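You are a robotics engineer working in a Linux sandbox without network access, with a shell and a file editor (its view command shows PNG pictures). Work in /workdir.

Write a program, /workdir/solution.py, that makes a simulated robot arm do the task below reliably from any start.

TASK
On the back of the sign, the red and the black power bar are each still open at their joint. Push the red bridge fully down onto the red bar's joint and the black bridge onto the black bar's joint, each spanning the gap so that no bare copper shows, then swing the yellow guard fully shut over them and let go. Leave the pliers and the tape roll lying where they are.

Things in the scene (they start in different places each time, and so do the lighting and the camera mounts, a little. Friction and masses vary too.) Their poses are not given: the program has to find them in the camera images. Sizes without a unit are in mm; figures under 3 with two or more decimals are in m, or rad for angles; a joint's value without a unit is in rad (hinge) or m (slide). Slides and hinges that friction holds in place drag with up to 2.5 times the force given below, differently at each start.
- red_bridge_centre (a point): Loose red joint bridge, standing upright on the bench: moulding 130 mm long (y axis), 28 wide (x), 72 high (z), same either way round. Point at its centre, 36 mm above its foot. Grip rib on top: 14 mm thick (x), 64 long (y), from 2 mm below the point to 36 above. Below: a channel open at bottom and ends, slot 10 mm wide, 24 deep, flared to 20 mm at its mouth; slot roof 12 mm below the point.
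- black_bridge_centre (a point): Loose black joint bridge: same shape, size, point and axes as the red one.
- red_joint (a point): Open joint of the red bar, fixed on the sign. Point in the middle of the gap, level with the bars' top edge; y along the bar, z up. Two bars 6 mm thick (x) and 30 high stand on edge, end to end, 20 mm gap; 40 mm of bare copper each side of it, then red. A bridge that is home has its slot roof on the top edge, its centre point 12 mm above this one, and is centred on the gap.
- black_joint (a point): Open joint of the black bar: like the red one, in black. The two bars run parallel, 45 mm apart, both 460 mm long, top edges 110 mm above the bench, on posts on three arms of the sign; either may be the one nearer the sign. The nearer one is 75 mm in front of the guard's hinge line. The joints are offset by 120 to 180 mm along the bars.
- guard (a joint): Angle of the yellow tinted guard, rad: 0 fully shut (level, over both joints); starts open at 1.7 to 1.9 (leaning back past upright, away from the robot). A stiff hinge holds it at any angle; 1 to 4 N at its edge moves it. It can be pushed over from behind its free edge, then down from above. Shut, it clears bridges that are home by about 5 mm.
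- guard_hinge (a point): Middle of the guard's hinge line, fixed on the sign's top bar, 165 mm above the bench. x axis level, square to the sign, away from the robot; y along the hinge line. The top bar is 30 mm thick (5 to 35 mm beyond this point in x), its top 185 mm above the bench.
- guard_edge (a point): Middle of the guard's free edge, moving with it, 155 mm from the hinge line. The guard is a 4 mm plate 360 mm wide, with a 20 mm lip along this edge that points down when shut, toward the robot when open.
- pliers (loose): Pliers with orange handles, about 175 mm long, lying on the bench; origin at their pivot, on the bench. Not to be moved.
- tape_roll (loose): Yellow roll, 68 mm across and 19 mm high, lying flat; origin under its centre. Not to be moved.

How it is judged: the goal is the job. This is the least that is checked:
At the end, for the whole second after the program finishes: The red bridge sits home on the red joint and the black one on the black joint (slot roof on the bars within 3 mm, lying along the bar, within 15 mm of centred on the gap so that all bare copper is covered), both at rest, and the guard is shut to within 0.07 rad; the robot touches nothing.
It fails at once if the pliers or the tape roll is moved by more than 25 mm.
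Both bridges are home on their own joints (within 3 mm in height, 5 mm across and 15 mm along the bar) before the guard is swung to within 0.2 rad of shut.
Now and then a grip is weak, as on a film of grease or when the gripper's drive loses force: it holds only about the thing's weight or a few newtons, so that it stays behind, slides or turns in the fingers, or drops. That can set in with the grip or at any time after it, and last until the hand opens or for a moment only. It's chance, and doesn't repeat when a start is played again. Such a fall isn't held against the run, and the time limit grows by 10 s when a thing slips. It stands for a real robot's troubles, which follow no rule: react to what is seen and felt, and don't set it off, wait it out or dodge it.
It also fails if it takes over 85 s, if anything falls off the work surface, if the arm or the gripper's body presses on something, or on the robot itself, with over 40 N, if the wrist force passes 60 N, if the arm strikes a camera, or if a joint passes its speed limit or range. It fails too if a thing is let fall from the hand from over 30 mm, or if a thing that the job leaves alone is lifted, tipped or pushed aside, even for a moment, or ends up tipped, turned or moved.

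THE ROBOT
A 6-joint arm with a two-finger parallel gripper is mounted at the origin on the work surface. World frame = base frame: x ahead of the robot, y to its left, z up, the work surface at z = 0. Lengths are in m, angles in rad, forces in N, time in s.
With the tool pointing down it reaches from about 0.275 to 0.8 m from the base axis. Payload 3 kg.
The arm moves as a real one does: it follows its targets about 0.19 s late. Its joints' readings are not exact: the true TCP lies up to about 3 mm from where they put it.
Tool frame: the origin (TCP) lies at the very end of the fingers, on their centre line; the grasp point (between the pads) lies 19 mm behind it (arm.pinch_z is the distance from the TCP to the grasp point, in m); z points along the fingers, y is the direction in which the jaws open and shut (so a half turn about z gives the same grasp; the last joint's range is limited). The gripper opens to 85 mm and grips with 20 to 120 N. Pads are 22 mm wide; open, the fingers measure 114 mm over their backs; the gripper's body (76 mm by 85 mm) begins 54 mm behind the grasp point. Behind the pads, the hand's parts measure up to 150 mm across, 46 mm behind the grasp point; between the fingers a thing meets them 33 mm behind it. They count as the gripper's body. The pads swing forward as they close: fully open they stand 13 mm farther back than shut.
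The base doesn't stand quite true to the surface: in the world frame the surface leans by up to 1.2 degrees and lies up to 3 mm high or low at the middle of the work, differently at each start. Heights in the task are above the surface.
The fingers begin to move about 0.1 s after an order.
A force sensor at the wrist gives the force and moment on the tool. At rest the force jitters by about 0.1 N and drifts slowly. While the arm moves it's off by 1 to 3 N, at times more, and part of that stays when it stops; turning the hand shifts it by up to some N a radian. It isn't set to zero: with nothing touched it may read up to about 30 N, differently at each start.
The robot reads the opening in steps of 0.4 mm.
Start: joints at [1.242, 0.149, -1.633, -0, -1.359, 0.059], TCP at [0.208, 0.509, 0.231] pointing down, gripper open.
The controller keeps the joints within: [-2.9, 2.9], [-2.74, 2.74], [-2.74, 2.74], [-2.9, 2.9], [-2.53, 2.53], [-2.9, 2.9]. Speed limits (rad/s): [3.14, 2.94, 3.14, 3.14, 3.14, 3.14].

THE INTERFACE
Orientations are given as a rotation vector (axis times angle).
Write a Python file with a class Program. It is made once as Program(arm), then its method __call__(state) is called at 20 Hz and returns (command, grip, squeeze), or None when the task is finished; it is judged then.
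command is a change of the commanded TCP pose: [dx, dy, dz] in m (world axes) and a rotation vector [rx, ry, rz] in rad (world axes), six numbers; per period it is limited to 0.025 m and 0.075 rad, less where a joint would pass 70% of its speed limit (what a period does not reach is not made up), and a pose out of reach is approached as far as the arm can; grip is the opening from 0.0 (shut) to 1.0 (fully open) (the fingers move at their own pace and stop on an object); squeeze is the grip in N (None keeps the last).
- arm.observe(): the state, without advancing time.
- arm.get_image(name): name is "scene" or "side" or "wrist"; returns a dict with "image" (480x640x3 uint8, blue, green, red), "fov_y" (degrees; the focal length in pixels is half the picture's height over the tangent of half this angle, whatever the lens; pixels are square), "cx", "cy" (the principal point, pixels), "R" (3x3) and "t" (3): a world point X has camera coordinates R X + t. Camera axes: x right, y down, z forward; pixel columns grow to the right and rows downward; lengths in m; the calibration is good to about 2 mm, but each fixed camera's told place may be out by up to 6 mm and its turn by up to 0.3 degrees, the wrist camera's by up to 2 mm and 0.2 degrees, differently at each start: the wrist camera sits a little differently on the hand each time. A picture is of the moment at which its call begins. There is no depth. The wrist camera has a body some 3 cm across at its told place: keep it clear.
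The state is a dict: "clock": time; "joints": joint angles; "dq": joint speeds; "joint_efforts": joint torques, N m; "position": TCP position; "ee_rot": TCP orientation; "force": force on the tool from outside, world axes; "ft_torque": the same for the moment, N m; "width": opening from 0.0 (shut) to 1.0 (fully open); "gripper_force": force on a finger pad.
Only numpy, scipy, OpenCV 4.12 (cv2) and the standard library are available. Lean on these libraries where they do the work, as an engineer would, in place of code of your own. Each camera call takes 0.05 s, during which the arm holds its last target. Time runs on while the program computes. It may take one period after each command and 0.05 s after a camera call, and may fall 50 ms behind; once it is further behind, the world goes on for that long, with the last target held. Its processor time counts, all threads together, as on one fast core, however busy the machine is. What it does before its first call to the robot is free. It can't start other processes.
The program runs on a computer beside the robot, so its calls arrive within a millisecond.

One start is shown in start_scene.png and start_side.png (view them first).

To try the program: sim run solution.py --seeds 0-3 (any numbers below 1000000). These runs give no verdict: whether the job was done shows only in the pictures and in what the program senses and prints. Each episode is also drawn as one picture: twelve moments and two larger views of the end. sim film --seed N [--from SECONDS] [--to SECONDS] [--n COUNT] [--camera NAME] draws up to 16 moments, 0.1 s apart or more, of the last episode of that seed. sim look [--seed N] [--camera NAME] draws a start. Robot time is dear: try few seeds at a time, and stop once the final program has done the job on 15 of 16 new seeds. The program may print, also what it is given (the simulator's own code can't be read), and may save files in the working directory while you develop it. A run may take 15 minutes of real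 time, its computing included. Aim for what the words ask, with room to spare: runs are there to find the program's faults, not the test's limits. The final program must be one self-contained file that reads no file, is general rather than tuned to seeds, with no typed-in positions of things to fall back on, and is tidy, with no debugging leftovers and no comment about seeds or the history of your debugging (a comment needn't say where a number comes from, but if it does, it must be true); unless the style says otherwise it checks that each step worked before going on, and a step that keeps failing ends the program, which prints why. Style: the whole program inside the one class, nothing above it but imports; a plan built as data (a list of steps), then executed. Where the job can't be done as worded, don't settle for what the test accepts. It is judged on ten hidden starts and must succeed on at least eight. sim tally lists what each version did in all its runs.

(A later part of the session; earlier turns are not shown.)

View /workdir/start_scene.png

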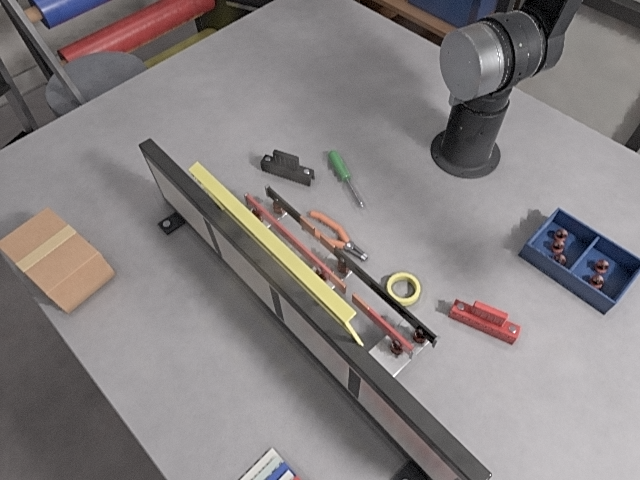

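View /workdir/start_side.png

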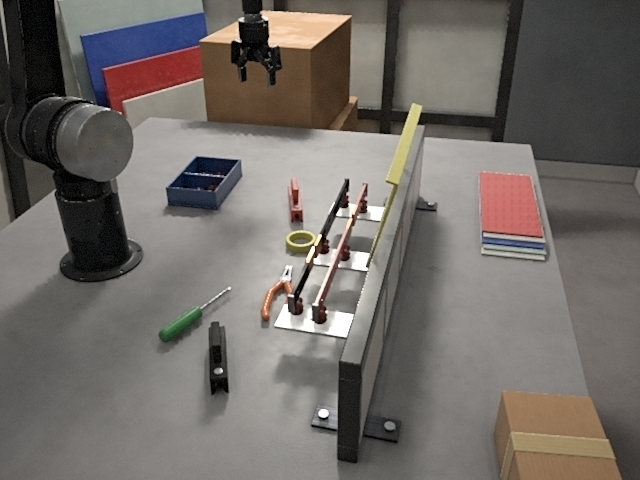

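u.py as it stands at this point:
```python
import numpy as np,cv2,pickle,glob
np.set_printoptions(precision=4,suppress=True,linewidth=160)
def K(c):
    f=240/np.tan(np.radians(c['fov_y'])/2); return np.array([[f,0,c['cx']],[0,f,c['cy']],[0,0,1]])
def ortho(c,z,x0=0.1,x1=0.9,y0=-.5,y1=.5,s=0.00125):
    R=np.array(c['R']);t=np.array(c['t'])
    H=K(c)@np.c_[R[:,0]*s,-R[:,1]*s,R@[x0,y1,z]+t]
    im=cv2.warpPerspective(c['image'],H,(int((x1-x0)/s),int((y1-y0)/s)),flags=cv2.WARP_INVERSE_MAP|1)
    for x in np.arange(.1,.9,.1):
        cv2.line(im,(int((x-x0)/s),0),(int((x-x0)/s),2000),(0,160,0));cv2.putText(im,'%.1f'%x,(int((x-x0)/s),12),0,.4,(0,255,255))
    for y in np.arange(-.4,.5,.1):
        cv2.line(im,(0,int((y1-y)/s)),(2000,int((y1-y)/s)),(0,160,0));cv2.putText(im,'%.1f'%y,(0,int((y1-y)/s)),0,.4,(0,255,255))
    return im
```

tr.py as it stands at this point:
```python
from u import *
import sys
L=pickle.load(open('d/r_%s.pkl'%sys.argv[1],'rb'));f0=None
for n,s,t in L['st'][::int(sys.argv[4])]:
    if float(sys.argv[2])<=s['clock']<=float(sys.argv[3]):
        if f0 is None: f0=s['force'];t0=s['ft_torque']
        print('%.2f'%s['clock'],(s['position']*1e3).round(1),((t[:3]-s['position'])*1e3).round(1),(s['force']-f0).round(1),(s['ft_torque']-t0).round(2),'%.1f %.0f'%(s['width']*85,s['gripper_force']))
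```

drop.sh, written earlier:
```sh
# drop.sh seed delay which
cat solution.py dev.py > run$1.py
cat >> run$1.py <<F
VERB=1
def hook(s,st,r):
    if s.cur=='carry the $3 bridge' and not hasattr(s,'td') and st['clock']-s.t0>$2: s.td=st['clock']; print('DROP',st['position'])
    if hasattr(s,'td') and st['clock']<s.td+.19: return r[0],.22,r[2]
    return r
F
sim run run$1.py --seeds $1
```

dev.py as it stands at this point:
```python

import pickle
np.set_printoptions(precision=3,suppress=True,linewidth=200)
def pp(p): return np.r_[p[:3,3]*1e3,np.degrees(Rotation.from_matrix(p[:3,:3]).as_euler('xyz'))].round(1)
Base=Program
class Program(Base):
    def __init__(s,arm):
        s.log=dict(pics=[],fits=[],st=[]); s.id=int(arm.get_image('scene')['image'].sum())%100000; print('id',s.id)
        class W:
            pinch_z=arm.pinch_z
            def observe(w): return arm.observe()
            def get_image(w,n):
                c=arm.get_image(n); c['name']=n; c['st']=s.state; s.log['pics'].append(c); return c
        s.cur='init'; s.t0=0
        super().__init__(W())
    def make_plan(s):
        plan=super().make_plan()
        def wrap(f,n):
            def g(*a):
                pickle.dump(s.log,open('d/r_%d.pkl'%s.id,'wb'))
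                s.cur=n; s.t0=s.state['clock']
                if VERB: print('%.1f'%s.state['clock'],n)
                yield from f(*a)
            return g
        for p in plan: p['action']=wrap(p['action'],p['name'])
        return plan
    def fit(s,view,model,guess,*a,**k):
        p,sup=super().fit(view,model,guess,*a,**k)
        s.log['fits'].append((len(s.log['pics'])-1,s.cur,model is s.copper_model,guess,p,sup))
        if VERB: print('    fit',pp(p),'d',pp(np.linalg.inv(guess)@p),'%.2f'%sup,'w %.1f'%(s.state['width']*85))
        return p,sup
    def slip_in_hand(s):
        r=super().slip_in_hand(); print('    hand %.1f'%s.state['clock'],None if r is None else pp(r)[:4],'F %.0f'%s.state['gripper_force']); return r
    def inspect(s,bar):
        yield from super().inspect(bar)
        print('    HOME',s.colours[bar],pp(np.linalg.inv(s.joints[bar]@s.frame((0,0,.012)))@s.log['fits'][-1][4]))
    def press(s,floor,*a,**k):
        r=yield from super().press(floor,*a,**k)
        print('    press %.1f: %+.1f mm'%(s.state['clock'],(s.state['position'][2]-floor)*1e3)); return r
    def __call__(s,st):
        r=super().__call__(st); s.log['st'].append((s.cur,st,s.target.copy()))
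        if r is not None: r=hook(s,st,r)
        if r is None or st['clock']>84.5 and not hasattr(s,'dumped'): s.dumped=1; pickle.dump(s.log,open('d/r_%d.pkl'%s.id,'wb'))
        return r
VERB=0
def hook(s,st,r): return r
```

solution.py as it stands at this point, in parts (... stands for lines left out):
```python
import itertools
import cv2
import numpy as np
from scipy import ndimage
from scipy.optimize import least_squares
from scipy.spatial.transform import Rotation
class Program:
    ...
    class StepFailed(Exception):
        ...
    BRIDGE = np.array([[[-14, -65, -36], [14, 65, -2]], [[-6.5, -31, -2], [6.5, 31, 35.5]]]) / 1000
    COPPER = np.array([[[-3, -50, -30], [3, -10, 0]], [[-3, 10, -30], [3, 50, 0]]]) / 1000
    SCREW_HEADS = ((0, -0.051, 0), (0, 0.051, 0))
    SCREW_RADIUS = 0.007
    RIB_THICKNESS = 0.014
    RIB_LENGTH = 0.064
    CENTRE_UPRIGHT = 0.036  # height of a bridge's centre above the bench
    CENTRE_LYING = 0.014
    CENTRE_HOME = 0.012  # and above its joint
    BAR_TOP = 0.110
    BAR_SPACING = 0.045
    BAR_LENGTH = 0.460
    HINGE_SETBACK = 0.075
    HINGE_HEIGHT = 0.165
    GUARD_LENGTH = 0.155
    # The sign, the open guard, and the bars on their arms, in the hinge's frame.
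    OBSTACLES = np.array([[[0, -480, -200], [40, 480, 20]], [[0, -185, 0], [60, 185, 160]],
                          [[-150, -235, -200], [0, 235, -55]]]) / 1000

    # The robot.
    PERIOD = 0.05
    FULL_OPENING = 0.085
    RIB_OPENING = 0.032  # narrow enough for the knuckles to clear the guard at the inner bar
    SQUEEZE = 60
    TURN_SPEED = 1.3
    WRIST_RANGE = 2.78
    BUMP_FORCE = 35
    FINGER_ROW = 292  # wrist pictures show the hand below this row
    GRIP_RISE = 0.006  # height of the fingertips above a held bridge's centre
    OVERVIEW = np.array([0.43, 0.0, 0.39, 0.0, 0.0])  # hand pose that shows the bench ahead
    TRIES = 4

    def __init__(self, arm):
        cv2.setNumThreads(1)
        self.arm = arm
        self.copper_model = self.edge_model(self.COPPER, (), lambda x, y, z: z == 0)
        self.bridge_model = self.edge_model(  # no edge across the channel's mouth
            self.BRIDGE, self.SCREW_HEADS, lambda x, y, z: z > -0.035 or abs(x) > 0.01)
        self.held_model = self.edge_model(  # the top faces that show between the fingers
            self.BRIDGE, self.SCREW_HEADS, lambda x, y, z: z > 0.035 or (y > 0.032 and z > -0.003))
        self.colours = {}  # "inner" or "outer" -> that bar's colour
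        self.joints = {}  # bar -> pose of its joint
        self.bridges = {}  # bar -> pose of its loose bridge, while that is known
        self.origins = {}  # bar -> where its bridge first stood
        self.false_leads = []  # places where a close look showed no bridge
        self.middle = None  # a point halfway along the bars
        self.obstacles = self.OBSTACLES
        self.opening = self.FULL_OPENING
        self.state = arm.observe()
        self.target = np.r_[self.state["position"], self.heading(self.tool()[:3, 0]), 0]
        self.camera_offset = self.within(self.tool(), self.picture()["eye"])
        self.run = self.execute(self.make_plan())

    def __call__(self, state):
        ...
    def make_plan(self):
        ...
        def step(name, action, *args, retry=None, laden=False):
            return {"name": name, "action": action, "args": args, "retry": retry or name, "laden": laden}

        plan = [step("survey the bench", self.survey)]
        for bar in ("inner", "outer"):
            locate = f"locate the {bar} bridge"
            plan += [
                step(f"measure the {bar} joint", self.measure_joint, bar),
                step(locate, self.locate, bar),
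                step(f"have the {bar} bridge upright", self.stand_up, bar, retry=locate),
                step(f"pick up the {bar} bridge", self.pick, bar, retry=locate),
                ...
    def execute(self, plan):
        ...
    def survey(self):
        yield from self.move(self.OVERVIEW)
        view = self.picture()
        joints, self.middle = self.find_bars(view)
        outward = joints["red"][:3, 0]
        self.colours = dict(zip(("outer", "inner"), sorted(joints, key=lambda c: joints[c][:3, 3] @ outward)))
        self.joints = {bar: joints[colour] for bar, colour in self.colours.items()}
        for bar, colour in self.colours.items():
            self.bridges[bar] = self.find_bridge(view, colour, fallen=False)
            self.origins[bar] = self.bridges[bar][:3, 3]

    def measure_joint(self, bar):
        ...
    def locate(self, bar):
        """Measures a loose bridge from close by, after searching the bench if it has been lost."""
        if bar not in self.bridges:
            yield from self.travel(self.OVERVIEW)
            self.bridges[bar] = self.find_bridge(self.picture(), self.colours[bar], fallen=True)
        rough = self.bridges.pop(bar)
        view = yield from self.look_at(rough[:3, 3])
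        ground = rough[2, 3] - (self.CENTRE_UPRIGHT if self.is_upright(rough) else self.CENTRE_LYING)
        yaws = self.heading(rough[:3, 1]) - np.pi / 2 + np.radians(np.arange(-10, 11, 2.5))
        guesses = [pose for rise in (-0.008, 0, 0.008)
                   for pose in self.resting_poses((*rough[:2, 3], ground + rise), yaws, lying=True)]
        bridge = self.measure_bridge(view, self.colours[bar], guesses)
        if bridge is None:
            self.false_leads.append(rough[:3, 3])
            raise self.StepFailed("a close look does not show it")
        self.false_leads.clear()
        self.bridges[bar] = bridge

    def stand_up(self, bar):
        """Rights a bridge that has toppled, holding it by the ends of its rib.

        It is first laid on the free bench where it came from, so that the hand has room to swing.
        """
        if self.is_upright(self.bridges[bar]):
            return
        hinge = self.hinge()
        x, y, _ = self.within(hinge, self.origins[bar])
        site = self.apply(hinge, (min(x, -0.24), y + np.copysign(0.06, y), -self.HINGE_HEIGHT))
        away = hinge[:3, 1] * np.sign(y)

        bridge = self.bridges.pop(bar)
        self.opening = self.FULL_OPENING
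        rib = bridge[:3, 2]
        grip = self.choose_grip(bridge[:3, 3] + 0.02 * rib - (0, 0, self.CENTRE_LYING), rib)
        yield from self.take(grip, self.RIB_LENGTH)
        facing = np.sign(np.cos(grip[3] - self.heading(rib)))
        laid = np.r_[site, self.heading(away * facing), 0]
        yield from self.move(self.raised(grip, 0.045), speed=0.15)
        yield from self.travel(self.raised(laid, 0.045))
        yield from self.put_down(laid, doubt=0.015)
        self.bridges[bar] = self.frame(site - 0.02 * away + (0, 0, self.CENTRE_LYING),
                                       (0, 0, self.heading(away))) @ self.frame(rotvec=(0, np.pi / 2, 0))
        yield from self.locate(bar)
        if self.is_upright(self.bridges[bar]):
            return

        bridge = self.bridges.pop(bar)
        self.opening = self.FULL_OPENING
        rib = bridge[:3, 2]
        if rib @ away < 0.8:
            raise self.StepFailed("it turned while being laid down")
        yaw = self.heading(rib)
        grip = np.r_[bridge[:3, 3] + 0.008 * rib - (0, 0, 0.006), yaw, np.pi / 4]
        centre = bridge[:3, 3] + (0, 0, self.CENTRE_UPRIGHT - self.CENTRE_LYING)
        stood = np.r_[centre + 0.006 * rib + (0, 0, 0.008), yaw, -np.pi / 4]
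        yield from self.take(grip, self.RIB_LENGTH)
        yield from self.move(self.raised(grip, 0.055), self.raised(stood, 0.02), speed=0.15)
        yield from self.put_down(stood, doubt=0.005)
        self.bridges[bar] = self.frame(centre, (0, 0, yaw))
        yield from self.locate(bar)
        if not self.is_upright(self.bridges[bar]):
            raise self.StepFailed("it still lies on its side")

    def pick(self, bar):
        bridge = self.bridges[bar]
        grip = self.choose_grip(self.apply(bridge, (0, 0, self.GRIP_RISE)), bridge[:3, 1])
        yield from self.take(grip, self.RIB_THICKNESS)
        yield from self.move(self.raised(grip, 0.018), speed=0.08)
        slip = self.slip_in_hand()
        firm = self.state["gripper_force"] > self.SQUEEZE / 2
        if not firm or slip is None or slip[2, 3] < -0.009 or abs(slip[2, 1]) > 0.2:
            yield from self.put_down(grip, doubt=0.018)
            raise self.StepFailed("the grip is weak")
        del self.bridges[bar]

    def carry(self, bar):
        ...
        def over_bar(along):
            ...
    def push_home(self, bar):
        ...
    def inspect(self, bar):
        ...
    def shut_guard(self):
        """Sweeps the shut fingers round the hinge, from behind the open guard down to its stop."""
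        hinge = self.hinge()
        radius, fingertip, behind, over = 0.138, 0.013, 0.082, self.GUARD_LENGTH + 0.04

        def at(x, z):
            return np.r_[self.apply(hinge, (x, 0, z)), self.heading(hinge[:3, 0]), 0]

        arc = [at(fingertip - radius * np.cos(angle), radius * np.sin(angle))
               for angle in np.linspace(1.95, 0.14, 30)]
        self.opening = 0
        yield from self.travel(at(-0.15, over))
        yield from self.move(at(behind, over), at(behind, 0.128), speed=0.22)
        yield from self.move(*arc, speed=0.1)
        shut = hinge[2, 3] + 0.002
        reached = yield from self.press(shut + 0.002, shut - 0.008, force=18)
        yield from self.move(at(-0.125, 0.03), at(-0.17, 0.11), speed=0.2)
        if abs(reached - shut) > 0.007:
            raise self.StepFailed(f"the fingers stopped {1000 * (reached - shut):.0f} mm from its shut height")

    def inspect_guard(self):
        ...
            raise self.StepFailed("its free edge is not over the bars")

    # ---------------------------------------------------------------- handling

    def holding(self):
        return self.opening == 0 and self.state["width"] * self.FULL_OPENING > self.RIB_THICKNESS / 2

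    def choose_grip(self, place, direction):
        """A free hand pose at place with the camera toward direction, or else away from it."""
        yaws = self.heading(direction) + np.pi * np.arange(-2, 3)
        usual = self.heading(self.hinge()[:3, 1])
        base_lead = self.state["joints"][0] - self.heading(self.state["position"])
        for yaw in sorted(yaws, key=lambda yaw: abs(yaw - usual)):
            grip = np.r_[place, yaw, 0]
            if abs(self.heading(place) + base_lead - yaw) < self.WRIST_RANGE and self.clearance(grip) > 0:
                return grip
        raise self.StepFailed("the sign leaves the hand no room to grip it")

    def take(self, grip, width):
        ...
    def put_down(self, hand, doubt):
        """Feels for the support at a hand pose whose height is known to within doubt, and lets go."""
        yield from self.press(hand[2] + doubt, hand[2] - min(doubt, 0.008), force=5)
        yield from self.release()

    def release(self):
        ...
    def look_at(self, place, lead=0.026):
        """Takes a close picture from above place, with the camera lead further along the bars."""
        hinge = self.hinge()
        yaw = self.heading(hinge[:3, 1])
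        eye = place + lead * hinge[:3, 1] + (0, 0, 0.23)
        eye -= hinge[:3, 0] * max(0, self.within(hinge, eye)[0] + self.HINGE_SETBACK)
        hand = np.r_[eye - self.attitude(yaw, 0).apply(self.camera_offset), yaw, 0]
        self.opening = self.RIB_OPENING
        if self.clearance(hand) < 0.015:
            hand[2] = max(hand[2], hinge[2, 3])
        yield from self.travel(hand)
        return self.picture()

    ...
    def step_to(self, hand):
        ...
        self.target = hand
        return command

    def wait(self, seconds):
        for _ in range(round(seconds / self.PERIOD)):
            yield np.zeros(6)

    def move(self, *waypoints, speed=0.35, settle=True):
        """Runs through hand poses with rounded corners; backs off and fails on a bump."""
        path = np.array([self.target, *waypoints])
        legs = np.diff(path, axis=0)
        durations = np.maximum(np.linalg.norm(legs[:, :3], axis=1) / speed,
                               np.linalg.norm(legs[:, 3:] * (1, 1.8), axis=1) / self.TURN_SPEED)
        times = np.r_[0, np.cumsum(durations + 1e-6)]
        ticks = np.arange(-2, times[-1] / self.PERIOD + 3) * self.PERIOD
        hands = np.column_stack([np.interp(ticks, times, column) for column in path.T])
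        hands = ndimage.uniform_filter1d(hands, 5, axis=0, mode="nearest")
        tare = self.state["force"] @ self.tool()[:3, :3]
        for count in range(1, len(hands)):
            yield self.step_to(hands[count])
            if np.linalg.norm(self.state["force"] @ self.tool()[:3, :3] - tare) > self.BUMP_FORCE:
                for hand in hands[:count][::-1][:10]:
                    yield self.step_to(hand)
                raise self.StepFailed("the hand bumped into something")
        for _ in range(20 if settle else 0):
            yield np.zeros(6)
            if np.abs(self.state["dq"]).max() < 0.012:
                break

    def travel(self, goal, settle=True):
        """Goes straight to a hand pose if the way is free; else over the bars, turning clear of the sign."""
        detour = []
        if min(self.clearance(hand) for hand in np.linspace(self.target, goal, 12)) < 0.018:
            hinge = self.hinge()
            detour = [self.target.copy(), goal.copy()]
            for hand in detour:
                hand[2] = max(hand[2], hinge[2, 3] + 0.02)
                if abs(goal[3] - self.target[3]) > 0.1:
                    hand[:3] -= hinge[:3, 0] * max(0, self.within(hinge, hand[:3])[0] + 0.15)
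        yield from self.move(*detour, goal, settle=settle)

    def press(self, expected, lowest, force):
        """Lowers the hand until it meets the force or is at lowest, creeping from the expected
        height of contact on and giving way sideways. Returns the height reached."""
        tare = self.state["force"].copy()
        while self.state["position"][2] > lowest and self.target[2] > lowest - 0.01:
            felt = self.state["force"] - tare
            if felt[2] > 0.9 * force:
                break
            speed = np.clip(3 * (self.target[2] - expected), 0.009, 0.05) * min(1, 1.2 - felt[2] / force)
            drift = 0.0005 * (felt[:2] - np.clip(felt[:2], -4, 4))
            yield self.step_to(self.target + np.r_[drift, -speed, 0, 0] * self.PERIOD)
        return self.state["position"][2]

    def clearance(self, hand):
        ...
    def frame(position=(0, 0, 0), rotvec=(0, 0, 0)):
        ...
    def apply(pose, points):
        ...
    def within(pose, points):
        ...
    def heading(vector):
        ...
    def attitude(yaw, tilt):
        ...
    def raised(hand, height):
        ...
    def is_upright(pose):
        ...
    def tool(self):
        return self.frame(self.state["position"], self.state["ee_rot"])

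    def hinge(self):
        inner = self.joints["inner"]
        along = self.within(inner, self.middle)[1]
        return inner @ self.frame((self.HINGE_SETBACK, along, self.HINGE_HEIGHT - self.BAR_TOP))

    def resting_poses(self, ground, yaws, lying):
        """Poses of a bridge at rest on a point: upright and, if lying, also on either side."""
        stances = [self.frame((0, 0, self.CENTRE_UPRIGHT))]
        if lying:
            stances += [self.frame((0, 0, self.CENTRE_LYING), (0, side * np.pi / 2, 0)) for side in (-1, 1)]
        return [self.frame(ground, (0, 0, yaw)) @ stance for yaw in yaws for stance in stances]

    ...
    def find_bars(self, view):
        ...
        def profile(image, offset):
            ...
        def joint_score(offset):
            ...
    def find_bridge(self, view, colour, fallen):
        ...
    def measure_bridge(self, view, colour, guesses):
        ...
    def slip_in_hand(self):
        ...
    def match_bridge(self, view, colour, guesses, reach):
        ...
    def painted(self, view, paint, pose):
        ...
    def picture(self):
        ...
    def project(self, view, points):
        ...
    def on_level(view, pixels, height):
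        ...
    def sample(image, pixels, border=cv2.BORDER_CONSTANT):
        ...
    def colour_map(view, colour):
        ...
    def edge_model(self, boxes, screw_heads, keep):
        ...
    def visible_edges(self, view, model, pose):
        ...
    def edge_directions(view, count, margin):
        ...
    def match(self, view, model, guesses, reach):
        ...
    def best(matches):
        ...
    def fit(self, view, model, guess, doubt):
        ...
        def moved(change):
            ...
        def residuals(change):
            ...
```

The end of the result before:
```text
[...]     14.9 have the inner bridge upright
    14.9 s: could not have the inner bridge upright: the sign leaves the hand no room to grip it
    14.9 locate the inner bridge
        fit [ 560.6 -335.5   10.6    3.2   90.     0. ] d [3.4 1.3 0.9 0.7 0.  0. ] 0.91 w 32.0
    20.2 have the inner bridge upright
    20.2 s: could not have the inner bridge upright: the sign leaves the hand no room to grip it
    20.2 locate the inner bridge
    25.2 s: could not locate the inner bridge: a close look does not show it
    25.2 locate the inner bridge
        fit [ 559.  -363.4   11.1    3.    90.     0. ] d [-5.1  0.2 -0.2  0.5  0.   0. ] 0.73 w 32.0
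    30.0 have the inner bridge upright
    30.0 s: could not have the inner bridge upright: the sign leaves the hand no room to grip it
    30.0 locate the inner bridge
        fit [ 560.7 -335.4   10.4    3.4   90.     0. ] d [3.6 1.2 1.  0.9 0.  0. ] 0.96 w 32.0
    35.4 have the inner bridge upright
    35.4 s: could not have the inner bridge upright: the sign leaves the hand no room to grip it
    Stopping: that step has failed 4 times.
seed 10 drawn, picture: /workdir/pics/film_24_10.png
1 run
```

```bash
cd /workdir; sim film --seed 9 --from 27.2 --to 60 --n 16 --camera scene; python3 -c "
from u import *
L=pickle.load(open('d/r_32139.pkl','rb'))
cv2.imwrite('b.png',np.hstack([L['pics'][i]['image'] for i in (5,6,10)]))"; python3 tr.py 30714 7.6 14.6 4;python3 tr.py 30714 32 58 10; ls -t pics | head -1
```

View /workdir/b.png

```text
picture: /workdir/pics/part_1_9.png
7.69 [391.1 304.   43.1] [-0.1 -0.  -3.8] [0. 0. 0.] [0. 0. 0.] 32.0 0
7.89 [391.3 304.2  40.4] [-0.3 -0.2 -1.1] [0.4 0.5 0.1] [ 0.   -0.01 -0.  ] 32.0 0
8.09 [391.3 304.3  40.2] [-0.4 -0.3 -1. ] [0.3 0.3 0.2] [ 0.01 -0.   -0.01] 26.1 0
8.29 [391.5 304.3  40.4] [-0.5 -0.3 -1.1] [ 1.2  1.2 17.5] [ 0.11 -0.02 -0.01] 13.3 61
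8.49 [391.5 304.3  40.4] [-0.5 -0.4  3.7] [ 1.1  1.2 17.4] [ 0.11 -0.02 -0.01] 13.3 61
8.69 [391.2 304.2  40.4] [-0.2 -0.2 15.3] [0.9 1.6 2. ] [ 0.14 -0.13 -0.01] 13.3 59
8.89 [387.5 301.5  48.1] [3.4 2.4 9.2] [ 1.5  0.8 -0.8] [-0.    0.02  0.  ] 13.7 14
9.09 [389.9 303.6  55.7] [1.  0.4 1.5] [-0.4  0.1 -1. ] [ 0.  0. -0.] 13.7 13
9.39 [390.6 304.2  57.3] [ 0.4 -0.3 -1.4] [ 0.4  0.4 -1. ] [ 0.    0.01 -0.  ] 13.7 14
9.59 [390.6 304.3  57.4] [ 0.3 -0.3 -3.2] [ 0.3  0.4 -0.7] [ 0. -0.  0.] 13.7 15
9.79 [390.7 304.3  57.4] [ 0.2 -0.4 -5. ] [ 0.1 -0.  -0.4] [-0.03  0.04 -0.01] 13.7 15
9.99 [392.1 305.5  56.5] [-1.1 -1.6 -5.6] [0.  0.3 1.7] [-0.03  0.16  0.  ] 13.7 15
10.19 [392.1 305.5  53.4] [-1.1 -1.6 -3.7] [-0.3  0.2  2.1] [-0.04  0.2  -0.  ] 13.7 17
10.39 [392.3 305.7  51.9] [-1.3 -1.8 -3.4] [0.1 0.2 2. ] [-0.04  0.18 -0.  ] 13.7 18
10.59 [392.  305.5  50.2] [-1.  -1.5 -2.9] [0.8 0.5 1.9] [ 0.04 -0.11 -0.  ] 13.7 15
10.79 [391.2 304.8  48.3] [-0.2 -0.8 -2.3] [0.7 0.4 1.8] [ 0.03 -0.11 -0.  ] 13.7 15
10.99 [391.  304.5  46.8] [-0.  -0.6 -2. ] [1.2 0.8 1.9] [ 0.03 -0.11 -0.  ] 13.7 15
11.19 [390.9 304.5  45.6] [ 0.  -0.5 -2. ] [1.  0.4 2. ] [ 0.03 -0.11 -0.  ] 13.7 15
11.39 [390.9 304.5  44.4] [ 0.1 -0.5 -1.9] [1.3 0.1 1.9] [ 0.03 -0.11 -0.01] 13.7 15
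11.59 [390.9 304.4  43.2] [ 0.1 -0.5 -1.9] [0.6 0.2 1.8] [ 0.03 -0.12 -0.  ] 13.7 15
11.79 [390.9 304.5  42. ] [ 0.1 -0.5 -2. ] [0.8 0.7 1.8] [ 0.03 -0.12 -0.  ] 13.7 15
11.99 [390.8 304.4  40.7] [ 0.1 -0.5 -1.9] [1.1 0.2 2.1] [ 0.03 -0.11 -0.  ] 13.7 15
12.19 [390.8 304.4  39.5] [ 0.1 -0.5 -2. ] [1.  0.2 1.7] [ 0.02 -0.1   0.  ] 13.7 15
12.39 [390.8 304.4  38.2] [ 0.1 -0.5 -2. ] [1.1 0.8 1.9] [ 0.02 -0.1  -0.  ] 13.7 15
12.59 [390.9 304.4  37. ] [ 0.1 -0.5 -1.9] [1.1 0.4 1.9] [ 0.02 -0.09 -0.01] 13.7 15
12.79 [390.8 304.4  35.8] [ 0.1 -0.5 -2. ] [0.7 0.3 1.4] [ 0.02 -0.1  -0.01] 13.7 15
12.99 [390.9 304.4  34.6] [ 0.1 -0.5 -1.9] [0.9 0.1 2.1] [ 0.02 -0.09 -0.  ] 13.7 15
13.19 [390.9 304.5  33.7] [ 0.  -0.5  0. ] [ 0.4 -0.7 13.9] [-0.18  0.14 -0.01] 13.7 17
13.39 [391.  304.6  33.6] [-0.1 -0.6  0.1] [0.2 0.1 0.6] [ 0.01 -0.02  0.  ] 31.6 0
13.59 [391.  304.6  33.6] [-0.1 -0.6  6.2] [0.2 0.3 0.5] [ 0.01 -0.01 -0.  ] 31.6 0
13.79 [389.5 302.3  35. ] [ 1.5  1.6 23.7] [ 0.5  0.3 -0.2] [ 0.01 -0.01 -0.  ] 31.6 0
13.99 [388.1 301.2  52.4] [ 2.8  2.8 25.4] [0.2 1.1 0.2] [ 0.01 -0.01 -0.  ] 31.6 0
14.19 [390.9 303.6  74.6] [0.1 0.4 9.2] [-0.   0.6  0.9] [ 0.01 -0.01  0.  ] 31.6 0
14.39 [391.2 303.9  83.2] [-0.3  0.   0.5] [ 0.8  0.3 -0. ] [ 0.01 -0.01 -0.  ] 31.6 0
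14.59 [391.  303.7  83.8] [-1.6 -8.4  5.7] [0.5 0.  0.3] [ 0.01 -0.01 -0.  ] 31.6 0
32.49 [515.6 283.  101.3] [ 5.1  9.5 -6.9] [0. 0. 0.] [0. 0. 0.] 59.7 0
32.99 [527.9 306.3  87.1] [ 6.  11.5 -8.1] [-1.5  2.2  2. ] [ 0.04  0.08 -0.07] 85.1 0
33.49 [541.  331.5  71.9] [ 3.6  6.8 -5.2] [-3.4  1.8  0.4] [-0.    0.17 -0.06] 85.1 0
33.99 [547.7 340.8  54.8] [ -3.1  -2.4 -30.1] [-3.8  2.9  1. ] [-0.02  0.19 -0.06] 85.1 0
34.49 [544.6 338.6   0.3] [ 0.1 -0.2 -3.7] [-3.8  2.6 -0.8] [-0.03  0.19 -0.05] 85.1 0
34.99 [545.3 338.5  -2.2] [-0.6 -0.2 -1.2] [-1.6  1.3 15.5] [-0.39  0.13 -0.04] 62.4 67
35.49 [544.5 338.   -0.8] [ 0.2  0.3 33.4] [-3.6  3.4 -2.2] [-0.02  0.11 -0.06] 62.0 66
35.99 [544.5 338.1  40.9] [0.2 0.3 0.7] [-4.4  3.3 -1.1] [-0.03  0.16 -0.05] 62.0 66
36.49 [539.3 341.4  46. ] [-13.7  -0.4  -4.2] [-2.3  2.8  0.5] [-0.01  0.13 -0.07] 62.0 66
36.99 [515.  344.4  46. ] [-13.4  -0.1  -4. ] [-1.2  1.6 -0.2] [ 0.01  0.06 -0.07] 62.0 66
37.49 [491.2 347.8  46.2] [-13.4  -0.2  -4. ] [ 2.4 -0.2 -1.3] [-0.02 -0.01  0.01] 62.0 66
37.99 [467.3 351.1  46.4] [-13.4  -0.3  -4.1] [-0.7 -2.  -0.5] [-0.1  -0.06  0.13] 62.0 66
38.49 [443.4 354.5  46.6] [-13.4  -0.4  -4.1] [-1.9 -3.1 -0.6] [-0.18 -0.05  0.25] 62.0 66
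38.99 [419.5 358.   46.9] [-13.4  -0.5  -4.1] [-5.5 -4.8 -0.9] [-0.25  0.02  0.31] 62.0 66
39.49 [395.6 361.4  47.1] [-13.4  -0.6  -4.1] [-7.1 -2.2 -2.9] [-0.25  0.1   0.29] 62.0 66
39.99 [376.9 364.2  47.4] [-2.9 -2.2 -4.4] [-6.8 -1.2 -0.9] [-0.22  0.17  0.22] 62.0 66
40.49 [374.7 362.4  43.7] [ -0.7  -0.5 -10.7] [-6.9 -1.3 -0.4] [-0.22  0.16  0.23] 62.0 66
40.99 [374.3 362.   22.9] [-0.3 -0.1 -5.8] [-7.3 -0.9 -0.8] [-0.22  0.15  0.22] 62.0 66
41.49 [374.3 362.   15.1] [-0.3 -0.1 -2.8] [-6.9 -1.1 -1.1] [-0.22  0.16  0.23] 62.0 66
41.99 [374.  362.2  10.5] [ 0.  -0.3 -2.6] [-6.6 -1.  -1. ] [-0.22  0.16  0.23] 62.0 66
42.49 [374.  362.2   6. ] [ 0.  -0.3 -2.6] [-6.8 -1.4 -1. ] [-0.22  0.16  0.23] 62.0 66
42.99 [374.  362.2   1.5] [ 0.  -0.3 -2.6] [-6.6 -1.1 -0.6] [-0.22  0.16  0.22] 62.0 66
43.49 [374.  362.3   0.2] [ 0.  -0.3  3.4] [-6.7 -1.   0.3] [-0.26  0.15  0.23] 80.0 0
43.99 [371.4 359.4  25.1] [ 2.6  2.5 22.6] [-6.5 -2.5 -0.2] [-0.26  0.17  0.23] 80.0 0
44.49 [373.7 362.   50.6] [ 0.2 -0.4  0.3] [-6.8 -1.1  0.1] [-0.26  0.16  0.22] 80.0 0
44.99 [374.  362.3  59.4] [ -1.7 -14.7   0.4] [-6.7 -3.2  0. ] [-0.27  0.11  0.27] 32.0 0
45.49 [371.7 346.9  69.5] [ -1.1 -15.2   0.5] [-5.  -3.3  0.7] [-0.29  0.01  0.32] 32.0 0
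45.99 [370.  330.8  79.8] [ -1.3 -15.    0.5] [-2.  -5.   0.2] [-0.21 -0.08  0.28] 32.0 0
46.49 [368.4 314.8  90.1] [ -1.5 -14.9   0.4] [-1.8 -1.9  1.2] [-0.11 -0.09  0.18] 32.0 0
46.99 [366.7 298.7 100.4] [ -1.5 -13.2  -0.7] [-2.  -1.4 -0.4] [-0.02 -0.05  0.05] 32.0 0
47.49 [365.4 288.9 102.4] [-0.2 -3.9 -2.3] [ 0.8 -0.2  0.4] [ 0.01 -0.02  0.01] 32.0 0
48.10 [366.  283.  100.4] [ 1.7 16.5 -5.7] [-0.8 -0.2  0.6] [-0.01 -0.01  0.01] 59.7 0
48.60 [371.8 310.2  91.3] [ 1.  18.2 -7.4] [ 0.3 -0.   1.7] [ 0.22 -0.04  0.03] 85.1 0
49.10 [377.5 338.7  81. ] [-1.3  9.2 -5.6] [0.7 0.8 0.9] [ 0.41 -0.05  0.05] 85.1 0
49.60 [376.3 346.8  51.8] [ -0.1   1.1 -29.2] [ 0.6  0.6 -0.2] [ 0.42 -0.05  0.06] 85.1 0
50.10 [376.4 347.8   8.2] [-0.2  0.2 -1.6] [ 0.1  0.3 -0.4] [ 0.42 -0.06  0.06] 85.1 0
50.60 [376.7 348.4   7.9] [-0.5 -0.4 -1.3] [-0.7 -1.1  8.2] [-1.08 -0.06 -0.06] 62.0 68
51.10 [377.  349.   21.6] [-0.8 -1.1 34.1] [-0.1  1.4 -2. ] [ 0.66 -0.02  0.05] 62.0 67
51.60 [374.1 351.3  63.8] [ 2.1 -3.8 -1.9] [-0.   0.9 -1.4] [ 0.52 -0.03  0.04] 62.0 67
52.10 [373.7 350.4  64.3] [ 2.5 -3.4 -2.2] [ 0.7  0.3 -1.8] [ 0.26 -0.02  0.02] 62.0 67
52.60 [372.7 350.2  64.2] [ 3.6 -3.6 -1.9] [ 0.3  0.3 -1.2] [-0.07 -0.01  0.01] 62.0 67
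53.10 [371.6 350.1  64.3] [ 4.7 -3.9 -1.7] [ 0.1 -0.2 -1.3] [-0.4   0.02  0.02] 62.0 67
53.60 [376.7 349.6  68.1] [-0.4 -3.6 -5.4] [-0.2 -0.6 -1.9] [-0.67  0.01  0.02] 62.0 67
54.10 [376.5 346.5  63.7] [-0.2 -0.6 -5.2] [ 0.  -0.4 -1. ] [-0.67  0.01  0.02] 62.0 67
54.60 [375.5 346.2  52.8] [ 0.8 -0.3 -3.1] [-0.1  0.3 -1.1] [-0.67  0.01  0.02] 62.0 67
55.10 [375.8 346.   47.5] [ 0.5 -0.1 -2.3] [-0.2 -0.9 -1. ] [-0.66  0.01  0.02] 62.0 67
55.60 [375.9 346.4  44.6] [ 0.4 -0.4  0.3] [ 0.1 -0.4  0.7] [-0.46  0.01  0.01] 74.5 0
56.10 [377.1 344.8  50.8] [-0.8  1.2 24.1] [ 0.9 -0.7 -0.6] [-0.5   0.02  0.01] 80.0 0
56.60 [376.7 345.3  93.3] [-0.3  0.7  1.6] [ 0.  -1.   0.5] [-0.47  0.02  0.02] 80.0 0
57.10 [372.9 342.8  96.1] [  1.2 -11.3   5.2] [-0.5 -0.2  0.3] [-0.47  0.02  0.02] 53.1 0
57.60 [371.2 316.3 108.1] [ -1.6 -13.7   5.9] [ 1.1  0.7 -0.9] [-0.25 -0.01  0.01] 32.0 0
part_1_9.png
```

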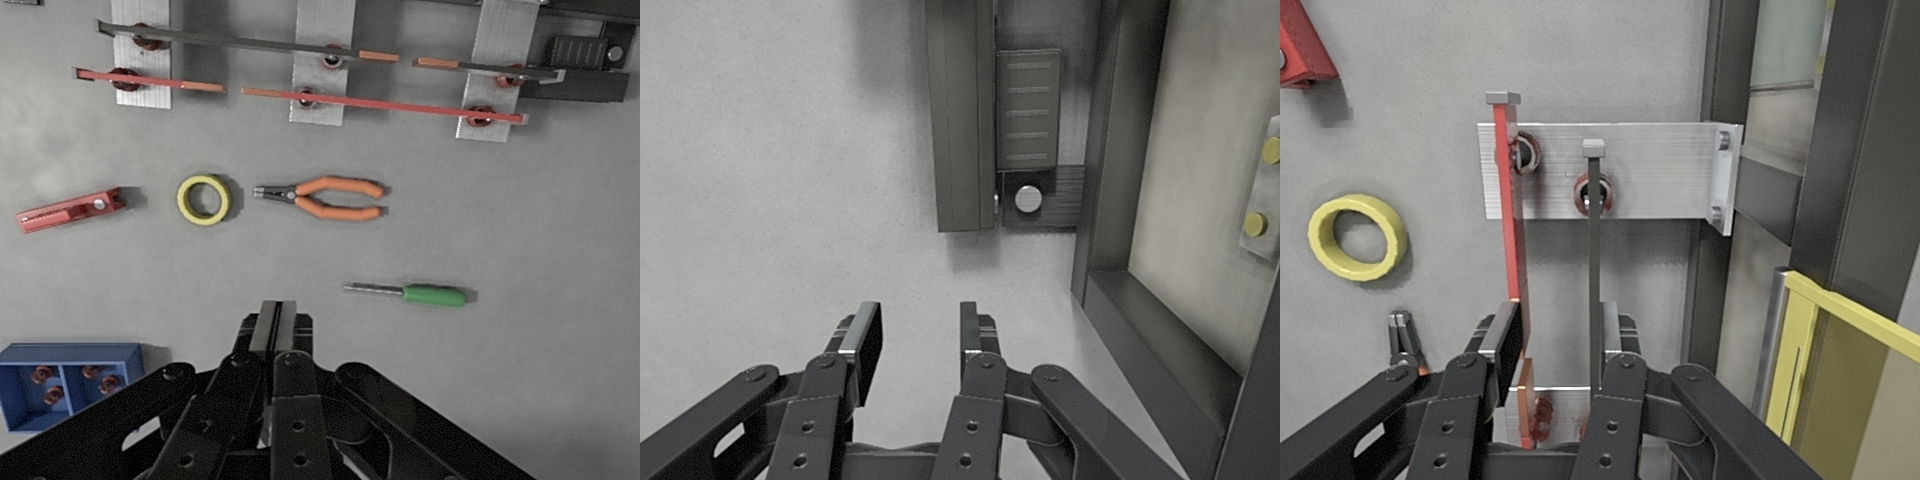

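```bash
cd /workdir; cat > ik.py <<'E'
from u import *
from scipy.spatial.transform import Rotation as Ro
from scipy.optimize import least_squares
import itertools
L=pickle.load(open('d/r_30714.pkl','rb')); S=[s for n,s,t in L['st'][::25]]
def fk(q,p,sg):
    R1=Ro.from_euler('z',q[0]);R2=R1*Ro.from_euler('y',q[1]);R3=R2*Ro.from_euler('y',-q[2])
    R=R3*Ro.from_euler('ZYZ',[sg[0]*q[3],-q[4],sg[1]*q[5]+np.pi])
    return np.array([0,0,p[0]])+R1.apply([0,p[1],0])+R2.apply([0,0,p[2]])+R3.apply([0,0,p[3]])+(R3*Ro.from_euler('z',sg[0]*q[3])).apply([0,p[5],0])+R.apply([0,0,p[4]]),R
for sg in itertools.product((1,-1),(1,-1)):
    e=max((fk(s['joints'],[0]*6,sg)[1]*Ro.from_rotvec(s['ee_rot']).inv()).magnitude() for s in S)
    if e<.05: break
r=least_squares(lambda p:np.concatenate([fk(s['joints'],p,sg)[0]-s['position'] for s in S]),[.3,0,.37,.5,.3,0]);p=r.x;print(sg,e,p,abs(r.fun).max())
for xy in((.33,-.38),(.38,-.32),(.33,.38)):
  for yaw in (1.72,1.42) if xy[1]>0 else (1.72,1.42,-1.57):
    for t in(-.785,0,.785):
        R=Ro.from_euler('ZYX',(yaw,t,np.pi));h=np.arctan2(xy[1],xy[0])
        q=least_squares(lambda q:np.r_[fk(q,p,sg)[0]-[*xy,.03],(fk(q,p,sg)[1]*R.inv()).as_rotvec()],[h,.2,-2,0,-1,h-yaw]).x;print(xy,yaw,t,q.round(2))
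E
python3 ik.py
```

```text
(1, 1) 2.458403690047045e-10 [ 0.283   0.0181  0.3768  0.5043  0.3186 -0.0504] 5.1452564431286874e-11
(0.33, -0.38) 1.72 -0.785 [-0.99  0.85 -1.28  0.31 -1.75 -2.77]
(0.33, -0.38) 1.72 0 [-0.79  0.26 -1.95  0.   -0.94 -2.51]
(0.33, -0.38) 1.72 0.785 [-0.55  0.08 -2.52 -1.6  -0.57 -0.83]
(0.33, -0.38) 1.42 -0.785 [-1.07  0.77 -1.39  0.44 -1.65 -2.61]
(0.33, -0.38) 1.42 0 [-0.79  0.26 -1.95  0.   -0.94 -2.21]
(0.33, -0.38) 1.42 0.785 [-0.41  0.21 -2.35 -1.24 -0.81 -0.82]
(0.33, -0.38) -1.57 -0.785 [-0.47  0.14 -2.44 -1.4  -0.7   2.31]
(0.33, -0.38) -1.57 0 [-0.79  0.26 -1.95  0.   -0.94  0.78]
(0.33, -0.38) -1.57 0.785 [-1.03  0.81 -1.33  0.38 -1.7   0.45]
(0.38, -0.32) 1.72 -0.785 [-0.88  0.8  -1.35  0.38 -1.69 -2.69]
(0.38, -0.32) 1.72 0 [-0.63  0.24 -1.97  0.   -0.93 -2.35]
(0.38, -0.32) 1.72 0.785 [-0.3   0.13 -2.45 -1.39 -0.7  -0.83]
(0.38, -0.32) 1.42 -0.785 [-0.96  0.71 -1.48  0.51 -1.58 -2.55]
(0.38, -0.32) 1.42 0 [-0.63  0.24 -1.97  0.   -0.93 -2.05]
(0.38, -0.32) 1.42 0.785 [-0.22  0.28 -2.26 -1.1  -0.91 -0.79]
(0.38, -0.32) -1.57 -0.785 [-0.25  0.2  -2.36 -1.23 -0.81  2.33]
(0.38, -0.32) -1.57 0 [-0.63  0.24 -1.97  0.   -0.93  0.94]
(0.38, -0.32) -1.57 0.785 [-0.92  0.76 -1.41  0.44 -1.64  0.53]
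(0.33, 0.38) 1.72 -0.785 [ 0.42  0.21 -2.16  1.09 -0.87 -2.09]
(0.33, 0.38) 1.72 0 [ 0.92  0.26 -1.95  0.   -0.94 -0.8 ]
(0.33, 0.38) 1.72 0.785 [ 1.16  0.77 -1.47 -0.39 -1.6  -0.43]
(0.33, 0.38) 1.42 -0.785 [ 0.48  0.08 -2.32  1.28 -0.64 -1.98]
(0.33, 0.38) 1.42 0 [ 0.92  0.26 -1.95  0.   -0.94 -0.5 ]
(0.33, 0.38) 1.42 0.785 [ 1.07  0.85 -1.33 -0.25 -1.71 -0.29]
```

```bash
cd /workdir; python3 - <<'E'
s=open('solution.py').read()
def rep(a,b,new):
    global s
    i=s.index(a); j=s.index(b,i); s=s[:i]+new+s[j:]
def sub(a,b):
    global s
    assert s.count(a)==1,a
    s=s.replace(a,b)
sub("            self.origins[bar] = self.bridges[bar][:3, 3]\n","")
sub("        self.false_leads.clear()\n","        self.false_leads.clear()\n        self.origins.setdefault(bar, bridge[:3, 3] - (0, 0, self.CENTRE_UPRIGHT))\n")
sub("# bar -> where its bridge first stood","# bar -> the point of the bench where its bridge first stood")
sub("[[[0, -480, -200]","[[[5, -480, -200]")
sub("TURN_SPEED = 1.3\n","TURN_SPEEDS = (1.4, 0.6)  # of yaw and of tilt\n")
sub("np.linalg.norm(legs[:, 3:] * (1, 1.8), axis=1) / self.TURN_SPEED)","np.linalg.norm(legs[:, 3:] / self.TURN_SPEEDS, axis=1))")
sub('''                step(f"have the {bar} bridge upright", self.stand_up, bar, retry=locate),
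''','''                step(f"move the {bar} bridge clear, if toppled", self.lay_clear, bar, retry=locate),
                step(f"stand the {bar} bridge up, if toppled", self.stand_up, bar, retry=locate),
''')
rep("    def stand_up","    def pick",'''    def lay_clear(self, bar):
        """Lays a toppled bridge on the free bench where it came from, so that the hand has room to swing."""
        if self.is_upright(self.bridges[bar]):
            return
        bridge = self.bridges.pop(bar)
        rib, reach, rise = bridge[:3, 2], 0.027, 0.001
        self.opening = self.FULL_OPENING
        grip = self.choose_grip(bridge[:3, 3] + reach * rib + (0, 0, rise - self.CENTRE_LYING), rib, (0, 0.4))
        hinge = self.hinge()
        along = hinge[:3, 1]
        side = np.sign(self.within(hinge, self.origins[bar])[1])
        site = self.backed_off(self.origins[bar] + 0.06 * side * along, 0.24)
        new_rib = along * np.sign(np.cos(grip[3] - self.heading(rib)))
        laid = np.r_[site + reach * new_rib + (0, 0, rise), self.heading(along), grip[4]]

        yield from self.take(grip, self.RIB_LENGTH)
        lifted = self.raised(grip, 0.04)
        yield from self.move(lifted, self.backed_off(lifted, 0.24), self.raised(laid, 0.04), speed=0.2)
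        yield from self.put_down(laid, doubt=0.005)
        self.bridges[bar] = self.resting_poses(site, [self.heading(new_rib)], lying=True)[-1]
        yield from self.locate(bar)

    def stand_up(self, bar):
        """Takes a toppled bridge by the ends of its rib and swings it through a quarter turn."""
        if self.is_upright(self.bridges[bar]):
            return
        bridge = self.bridges.pop(bar)
        rib = bridge[:3, 2]
        facing = rib @ self.hinge()[:3, 1]
        if abs(facing) < 0.9:
            raise self.StepFailed("it turned while being laid down")
        yaw, tilt = self.heading(rib * facing), np.copysign(np.pi / 4, facing)
        ground = bridge[:3, 3] - (0, 0, self.CENTRE_LYING)
        reach, below = 0.008, 0.006  # from the lying bridge's centre to the fingertips
        grip = np.r_[bridge[:3, 3] + reach * rib - (0, 0, below), yaw, tilt]
        stood = np.r_[ground + below * rib + (0, 0, self.CENTRE_UPRIGHT + reach), yaw, -tilt]

        self.opening = self.FULL_OPENING
        yield from self.take(grip, self.RIB_LENGTH)
        yield from self.move(self.raised(grip, 0.05), self.raised(stood, 0.014), speed=0.15)
        yield from self.put_down(stood, doubt=0.005)
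        self.bridges[bar] = self.resting_poses(ground, [yaw], lying=False)[0]
        yield from self.locate(bar)
        if not self.is_upright(self.bridges[bar]):
            raise self.StepFailed("it still lies on its side")

''')
sub("""            yield from self.put_down(grip, doubt=0.018)
""","""            sag, doubt = (lift / 2, lift / 2) if slip is None else (-slip[2, 3], 0.003)
            yield from self.put_down(self.raised(grip, sag), doubt)
""")
sub("        yield from self.move(self.raised(grip, 0.018), speed=0.08)","        lift = 0.018\n        yield from self.move(self.raised(grip, lift), speed=0.08)")
sub("hand[2] - min(doubt, 0.008)","hand[2] - doubt")
sub("def choose_grip(self, place, direction):","def choose_grip(self, place, direction, tilts=(0,)):")
sub("""        for yaw in sorted(yaws, key=lambda yaw: abs(yaw - usual)):
            grip = np.r_[place, yaw, 0]""","""        for tilt, yaw in itertools.product(tilts, sorted(yaws, key=lambda yaw: abs(yaw - usual))):
            grip = np.r_[place, yaw, tilt]""")
rep("            hinge = self.hinge()\n            detour","        yield from self.move(*detour","""            height = self.hinge()[2, 3] + 0.02
            detour = [self.raised(hand, max(0, height - hand[2])) for hand in (self.target, goal)]
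            if abs(goal[3] - self.target[3]) > 0.1:
                detour = [self.backed_off(hand, 0.15) for hand in detour]
""")
sub("    def resting_poses(",'''    def backed_off(self, place, distance):
        """A point or hand pose, moved if need be to lie at least distance in front of the hinge line."""
        hinge = self.hinge()
        excess = max(0, self.within(hinge, place[:3])[0] + distance)
        return np.r_[place[:3] - excess * hinge[:3, 0], place[3:]]

    def resting_poses(''')
sub("""        eye = place + lead * hinge[:3, 1] + (0, 0, 0.23)
        eye -= hinge[:3, 0] * max(0, self.within(hinge, eye)[0] + self.HINGE_SETBACK)
""","""        eye = self.backed_off(place + lead * hinge[:3, 1] + (0, 0, 0.23), self.HINGE_SETBACK)
""")
sub("WRIST_RANGE = 2.78","WRIST_RANGE = 2.84")
open('solution.py','w').write(s)
E
sed -i 's/^import pickle/import pickle,warnings;warnings.filterwarnings("ignore","Gimbal")/' dev.py; sed -i 's/^VERB=1/VERB=0/' drop.sh
bash drop.sh 10 0.9 inner;bash drop.sh 11 1.45 inner; bash drop.sh 12 0.4 outer
```

```text
seed 10: ran (40.26 s, 2.01 s of it while the program computed)
  peaks (forces smoothed over 0.04 s; joint_speed as a share of its limit): {'wrist_N': 7.23, 'joint_speed': 0.59}
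  printed:
    id 32139
        hand 9.0 [-1.  -1.1  0.5 -0.3] F 58
    DROP [ 0.455 -0.292  0.157]
    10.3 s: could not carry the inner bridge: it fell from the hand
    17.2 s: could not move the inner bridge clear, if toppled: the hand bumped into something
    24.4 s: could not move the inner bridge clear, if toppled: the hand bumped into something
    31.7 s: could not move the inner bridge clear, if toppled: the hand bumped into something
    39.0 s: could not move the inner bridge clear, if toppled: the hand bumped into something
    Stopping: that step has failed 4 times.
seed 10 drawn, picture: /workdir/pics/film_25_10.png
1 run
seed 11: ran (47.29 s, 0.94 s of it while the program computed)
  peaks (forces smoothed over 0.04 s; joint_speed as a share of its limit): {'wrist_N': 21.75, 'joint_speed': 0.53}
  printed:
    id 46322
        hand 9.1 [ 0.7 -0.9 -0.6 -1.2] F 59
    DROP [0.553 0.259 0.179]
    11.0 s: could not carry the inner bridge: it fell from the hand
        hand 18.0 [ 0.5 -0.8 -0.5 -1.2] F 59
        hand 19.1 [ 0.5 -0.8 -0.6 -1. ] F 59
        press 21.6: -3.8 mm
        HOME red [ 1.   0.3 -0.8  0.   0.  -0. ]
        hand 29.4 [ 0.7  0.3  1.9 -1.4] F 59
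        hand 31.4 [ 0.8  0.7  2.1 -1.1] F 59
        press 33.9: -3.6 mm
        HOME black [ 0.6  1.1 -0.7  0.   0.   0.1]
        press 44.6: -0.8 mm
    Done: both bridges are home and the guard is shut.
seed 11 drawn, picture: /workdir/pics/film_26_11.png
1 run
seed 12: ran (69.34 s, 1.09 s of it while the program computed)
  peaks (forces smoothed over 0.04 s; joint_speed as a share of its limit): {'wrist_N': 22.07, 'joint_speed': 0.5}
  printed:
    id 3779
        hand 9.2 [0.1 0.6 0.2 0.4] F 59
        hand 11.4 [ 0.2  0.4  0.1 -0.9] F 59
        press 13.9: -2.7 mm
        HOME black [ 1.   1.  -0.   0.   0.   0.1]
        hand 21.7 [ 0.2 -0.5 -0.6 -1.8] F 59
    DROP [0.366 0.283 0.071]
    22.5 s: could not carry the outer bridge: it fell from the hand
        press 32.9: -2.2 mm
        press 43.3: -1.9 mm
        hand 50.4 [ 0.1 -1.2 -0.4 -0.2] F 59
        hand 53.4 [ 0.2 -1.1 -0.8  0.3] F 59
        press 55.8: -2.1 mm
        HOME red [0.7 0.7 0.1 0.  0.  0. ]
        press 66.6: -3.2 mm
    Done: both bridges are home and the guard is shut.
seed 12 drawn, picture: /workdir/pics/film_27_12.png
1 run
```

```bash
cd /workdir; python3 tr.py 32139 14.5 17.4 5; python3 -c "
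from u import *
from scipy.spatial.transform import Rotation as Ro
for f in glob.glob('d/r_*'):
    S=[s for n,s,t in pickle.load(open(f,'rb'))['st']][:130]
    W=np.array([s['force'] for s in S]);T=np.array([Ro.from_rotvec(s['ee_rot']).inv().apply(s['force']) for s in S])
    print(f,W[0].round(),np.ptp(W,axis=0).round(),np.ptp(T,axis=0).round(),np.linalg.norm(T[8:]-T[:-8],axis=1).max().round(),np.linalg.norm(W[8:]-W[:-8],axis=1).max().round())"
```

```text
14.51 [ 518.5 -400.9  105.1] [-1.3 -3.4 -3.1] [0. 0. 0.] [0. 0. 0.] 32.0 0
14.88 [ 517.3 -403.8  102.9] [-6.4  0.1  7.6] [0.4 0.  0.2] [0.01 0.01 0.01] 32.0 0
15.12 [ 509.2 -405.2  114.2] [-41.4   6.   53.8] [ 2.8 -1.1 -1.5] [ 0.01 -0.04 -0.  ] 59.7 0
15.38 [ 472.3 -400.7  167.9] [-15.4   7.9  15.3] [-0.   0.5  2. ] [-0.01  0.07 -0.02] 85.1 0
15.62 [ 458.1 -398.5  183.3] [-0.6 12.3 -0.2] [-0.5 -0.7  1.1] [-0.08  0.14 -0.16] 85.1 0
15.88 [ 457.2 -391.8  184.2] [ 1.  12.4 -1.1] [2.7 0.6 0.1] [-0.13  0.23 -0.36] 85.1 0
16.12 [ 455.5 -383.2  185. ] [ 3.4 10.5 -1.9] [1.9 1.3 0.3] [-0.14  0.37 -0.59] 85.1 0
16.38 [ 455.9 -377.4  185.2] [ 3.6 11.4 -2. ] [1.4 2.8 0.5] [-0.13  0.48 -0.82] 85.1 0
16.62 [ 456.9 -370.9  185.4] [ 3.3 11.5 -2.3] [2.  3.2 1. ] [-0.1   0.59 -1.02] 85.1 0
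16.88 [ 459.9 -362.2  185. ] [-0.1 -1.1 -1.8] [3.2 2.5 0.4] [-0.05  0.65 -1.18] 85.1 0
17.12 [ 458.4 -368.   182.7] [ 0.8 -2.1  0.5] [1.1 2.2 0.5] [-0.12  0.61 -1.08] 85.1 0
17.38 [ 457.  -373.   183.2] [-0.4 32.1 16.9] [1.5 1.9 1.2] [-0.17  0.52 -0.9 ] 85.1 0
d/r_20971.pkl [ -0.  -4. -17.] [6. 6. 6.] [ 5. 10.  6.] 7.0 6.0
d/r_99042.pkl [-6. 16.  2.] [10.  8.  6.] [22. 10.  6.] 10.0 7.0
d/r_89786.pkl [  6.  12. -20.] [13. 11.  6.] [ 7. 11.  6.] 6.0 7.0
d/r_46322.pkl [-9.  6. -7.] [7. 6. 5.] [18.  8.  5.] 10.0 6.0
d/r_90303.pkl [-0.  0. 10.] [10. 11.  4.] [ 9. 12.  4.] 9.0 8.0
d/r_84008.pkl [  3. -14.  -3.] [9. 5. 6.] [25. 18.  6.] 13.0 7.0
d/r_30714.pkl [-6. -4. -9.] [6. 9. 6.] [12. 16.  6.] 8.0 5.0
d/r_3779.pkl [ 5. 16. -4.] [6. 6. 6.] [14. 31.  6.] 11.0 5.0
d/r_77226.pkl [  2. -11.  -5.] [11.  7.  8.] [ 9. 10.  8.] 7.0 8.0
d/r_27194.pkl [-14.  -1.  -4.] [ 6. 11.  6.] [19. 13.  7.] 7.0 6.0
d/r_32139.pkl [ 4. 21. 12.] [6. 7. 6.] [18. 35.  6.] 14.0 6.0
d/r_24810.pkl [  3. -11.   1.] [6. 9. 6.] [18. 16.  6.] 9.0 6.0
d/r_10690.pkl [ 6. -0.  0.] [7. 9. 6.] [10.  7.  6.] 6.0 7.0
```

```bash
cd /workdir; python3 - <<'E'
s=open('solution.py').read()
def sub(a,b):
    global s
    assert s.count(a)==1,a
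    s=s.replace(a,b)
sub('tare = self.state["force"] @ self.tool()[:3, :3]','tare = self.state["force"].copy()')
sub('if np.linalg.norm(self.state["force"] @ self.tool()[:3, :3] - tare) > self.BUMP_FORCE:','if feel and np.linalg.norm(self.state["force"] - tare) > self.BUMP_FORCE:')
sub('speed=0.35, settle=True):','speed=0.35, settle=True, feel=True):')
sub('rounded corners; backs off and fails on a bump.','rounded corners. If feel, backs off and fails on a bump.')
sub('at(-0.17, 0.11), speed=0.2)','at(-0.17, 0.11), speed=0.2, feel=False)')
open('solution.py','w').write(s)
E
bash drop.sh 10 0.9 inner;bash drop.sh 13 1.15 inner; bash drop.sh 14 0.8 outer
```

```text
seed 10: ran (33.18 s, 2.53 s of it while the program computed)
  peaks (forces smoothed over 0.04 s; joint_speed as a share of its limit): {'wrist_N': 7.16, 'joint_speed': 0.58}
  printed:
    id 32139
        hand 8.9 [-1.  -1.   0.4 -0.4] F 58
    DROP [ 0.468 -0.296  0.165]
    10.3 s: could not carry the inner bridge: it fell from the hand
    14.4 s: could not locate the inner bridge: a close look does not show it
    18.7 s: could not locate the inner bridge: a close look does not show it
    23.0 s: could not move the inner bridge clear, if toppled: the sign leaves the hand no room to grip it
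    27.5 s: could not locate the inner bridge: a close look does not show it
    31.7 s: could not locate the inner bridge: a close look does not show it
    Stopping: that step has failed 4 times.
seed 10 drawn, picture: /workdir/pics/film_28_10.png
1 run
seed 13: ran (69.15 s, 1.45 s of it while the program computed)
  peaks (forces smoothed over 0.04 s; joint_speed as a share of its limit): {'wrist_N': 25.31, 'joint_speed': 0.55}
  printed:
    id 17962
        hand 9.2 [ 1.3  0.   0.1 -0.4] F 59
    DROP [ 0.543 -0.233  0.185]
    10.8 s: could not carry the inner bridge: it fell from the hand
        press 20.3: -2.2 mm
        press 30.6: -0.8 mm
        hand 37.6 [ 1.2 -3.2 -1.2 -0. ] F 59
        hand 40.6 [ 1.2 -3.4 -1.4 -1.4] F 59
        press 43.1: -3.1 mm
        HOME black [ 1.7  1.2 -0.3  0.   0.  -0. ]
        hand 50.7 [ 1.1 -1.6  0.8 -0.9] F 59
        hand 53.2 [ 1.2 -1.4  0.9 -0.8] F 59
        press 55.7: -3.4 mm
        HOME red [ 1.1  1.5 -1.1  0.   0.  -0.1]
        press 66.5: -0.6 mm
    Done: both bridges are home and the guard is shut.
seed 13 drawn, picture: /workdir/pics/film_29_13.png
1 run
seed 14: stopped at 85.00 s: out of time (85.0 s, 2.59 s of it while the program computed)
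  peaks (forces smoothed over 0.04 s; joint_speed as a share of its limit): {'wrist_N': 13.06, 'joint_speed': 0.58}
  printed:
    id 57818
        hand 9.3 [ 0.7 -0.7  0.2 -1.4] F 59
        hand 12.1 [ 0.6 -0.6  0.1 -1. ] F 59
        press 14.7: -3.7 mm
        HOME red [ 1.2  1.  -0.5  0.   0.   0. ]
        hand 23.1 [ 0.9 -0.2  0.4  0.5] F 59
    DROP [0.432 0.293 0.157]
    24.3 s: could not carry the outer bridge: it fell from the hand
    28.6 s: could not locate the outer bridge: a close look does not show it
    33.2 s: could not locate the outer bridge: a close look does not show it
    37.7 s: could not locate the outer bridge: a close look does not show it
        press 51.3: -2.0 mm
        press 62.0: -1.9 mm
        hand 69.2 [ 0.6 -1.2 -0.5 -2.6] F 58
        hand 72.7 [ 0.8 -0.5  0.1  0.2] F 58
        press 75.0: -1.5 mm
        HOME black [ 0.4  0.6  1.   0.   0.  -0. ]
seed 14 drawn, picture: /workdir/pics/film_30_14.png
1 run
```

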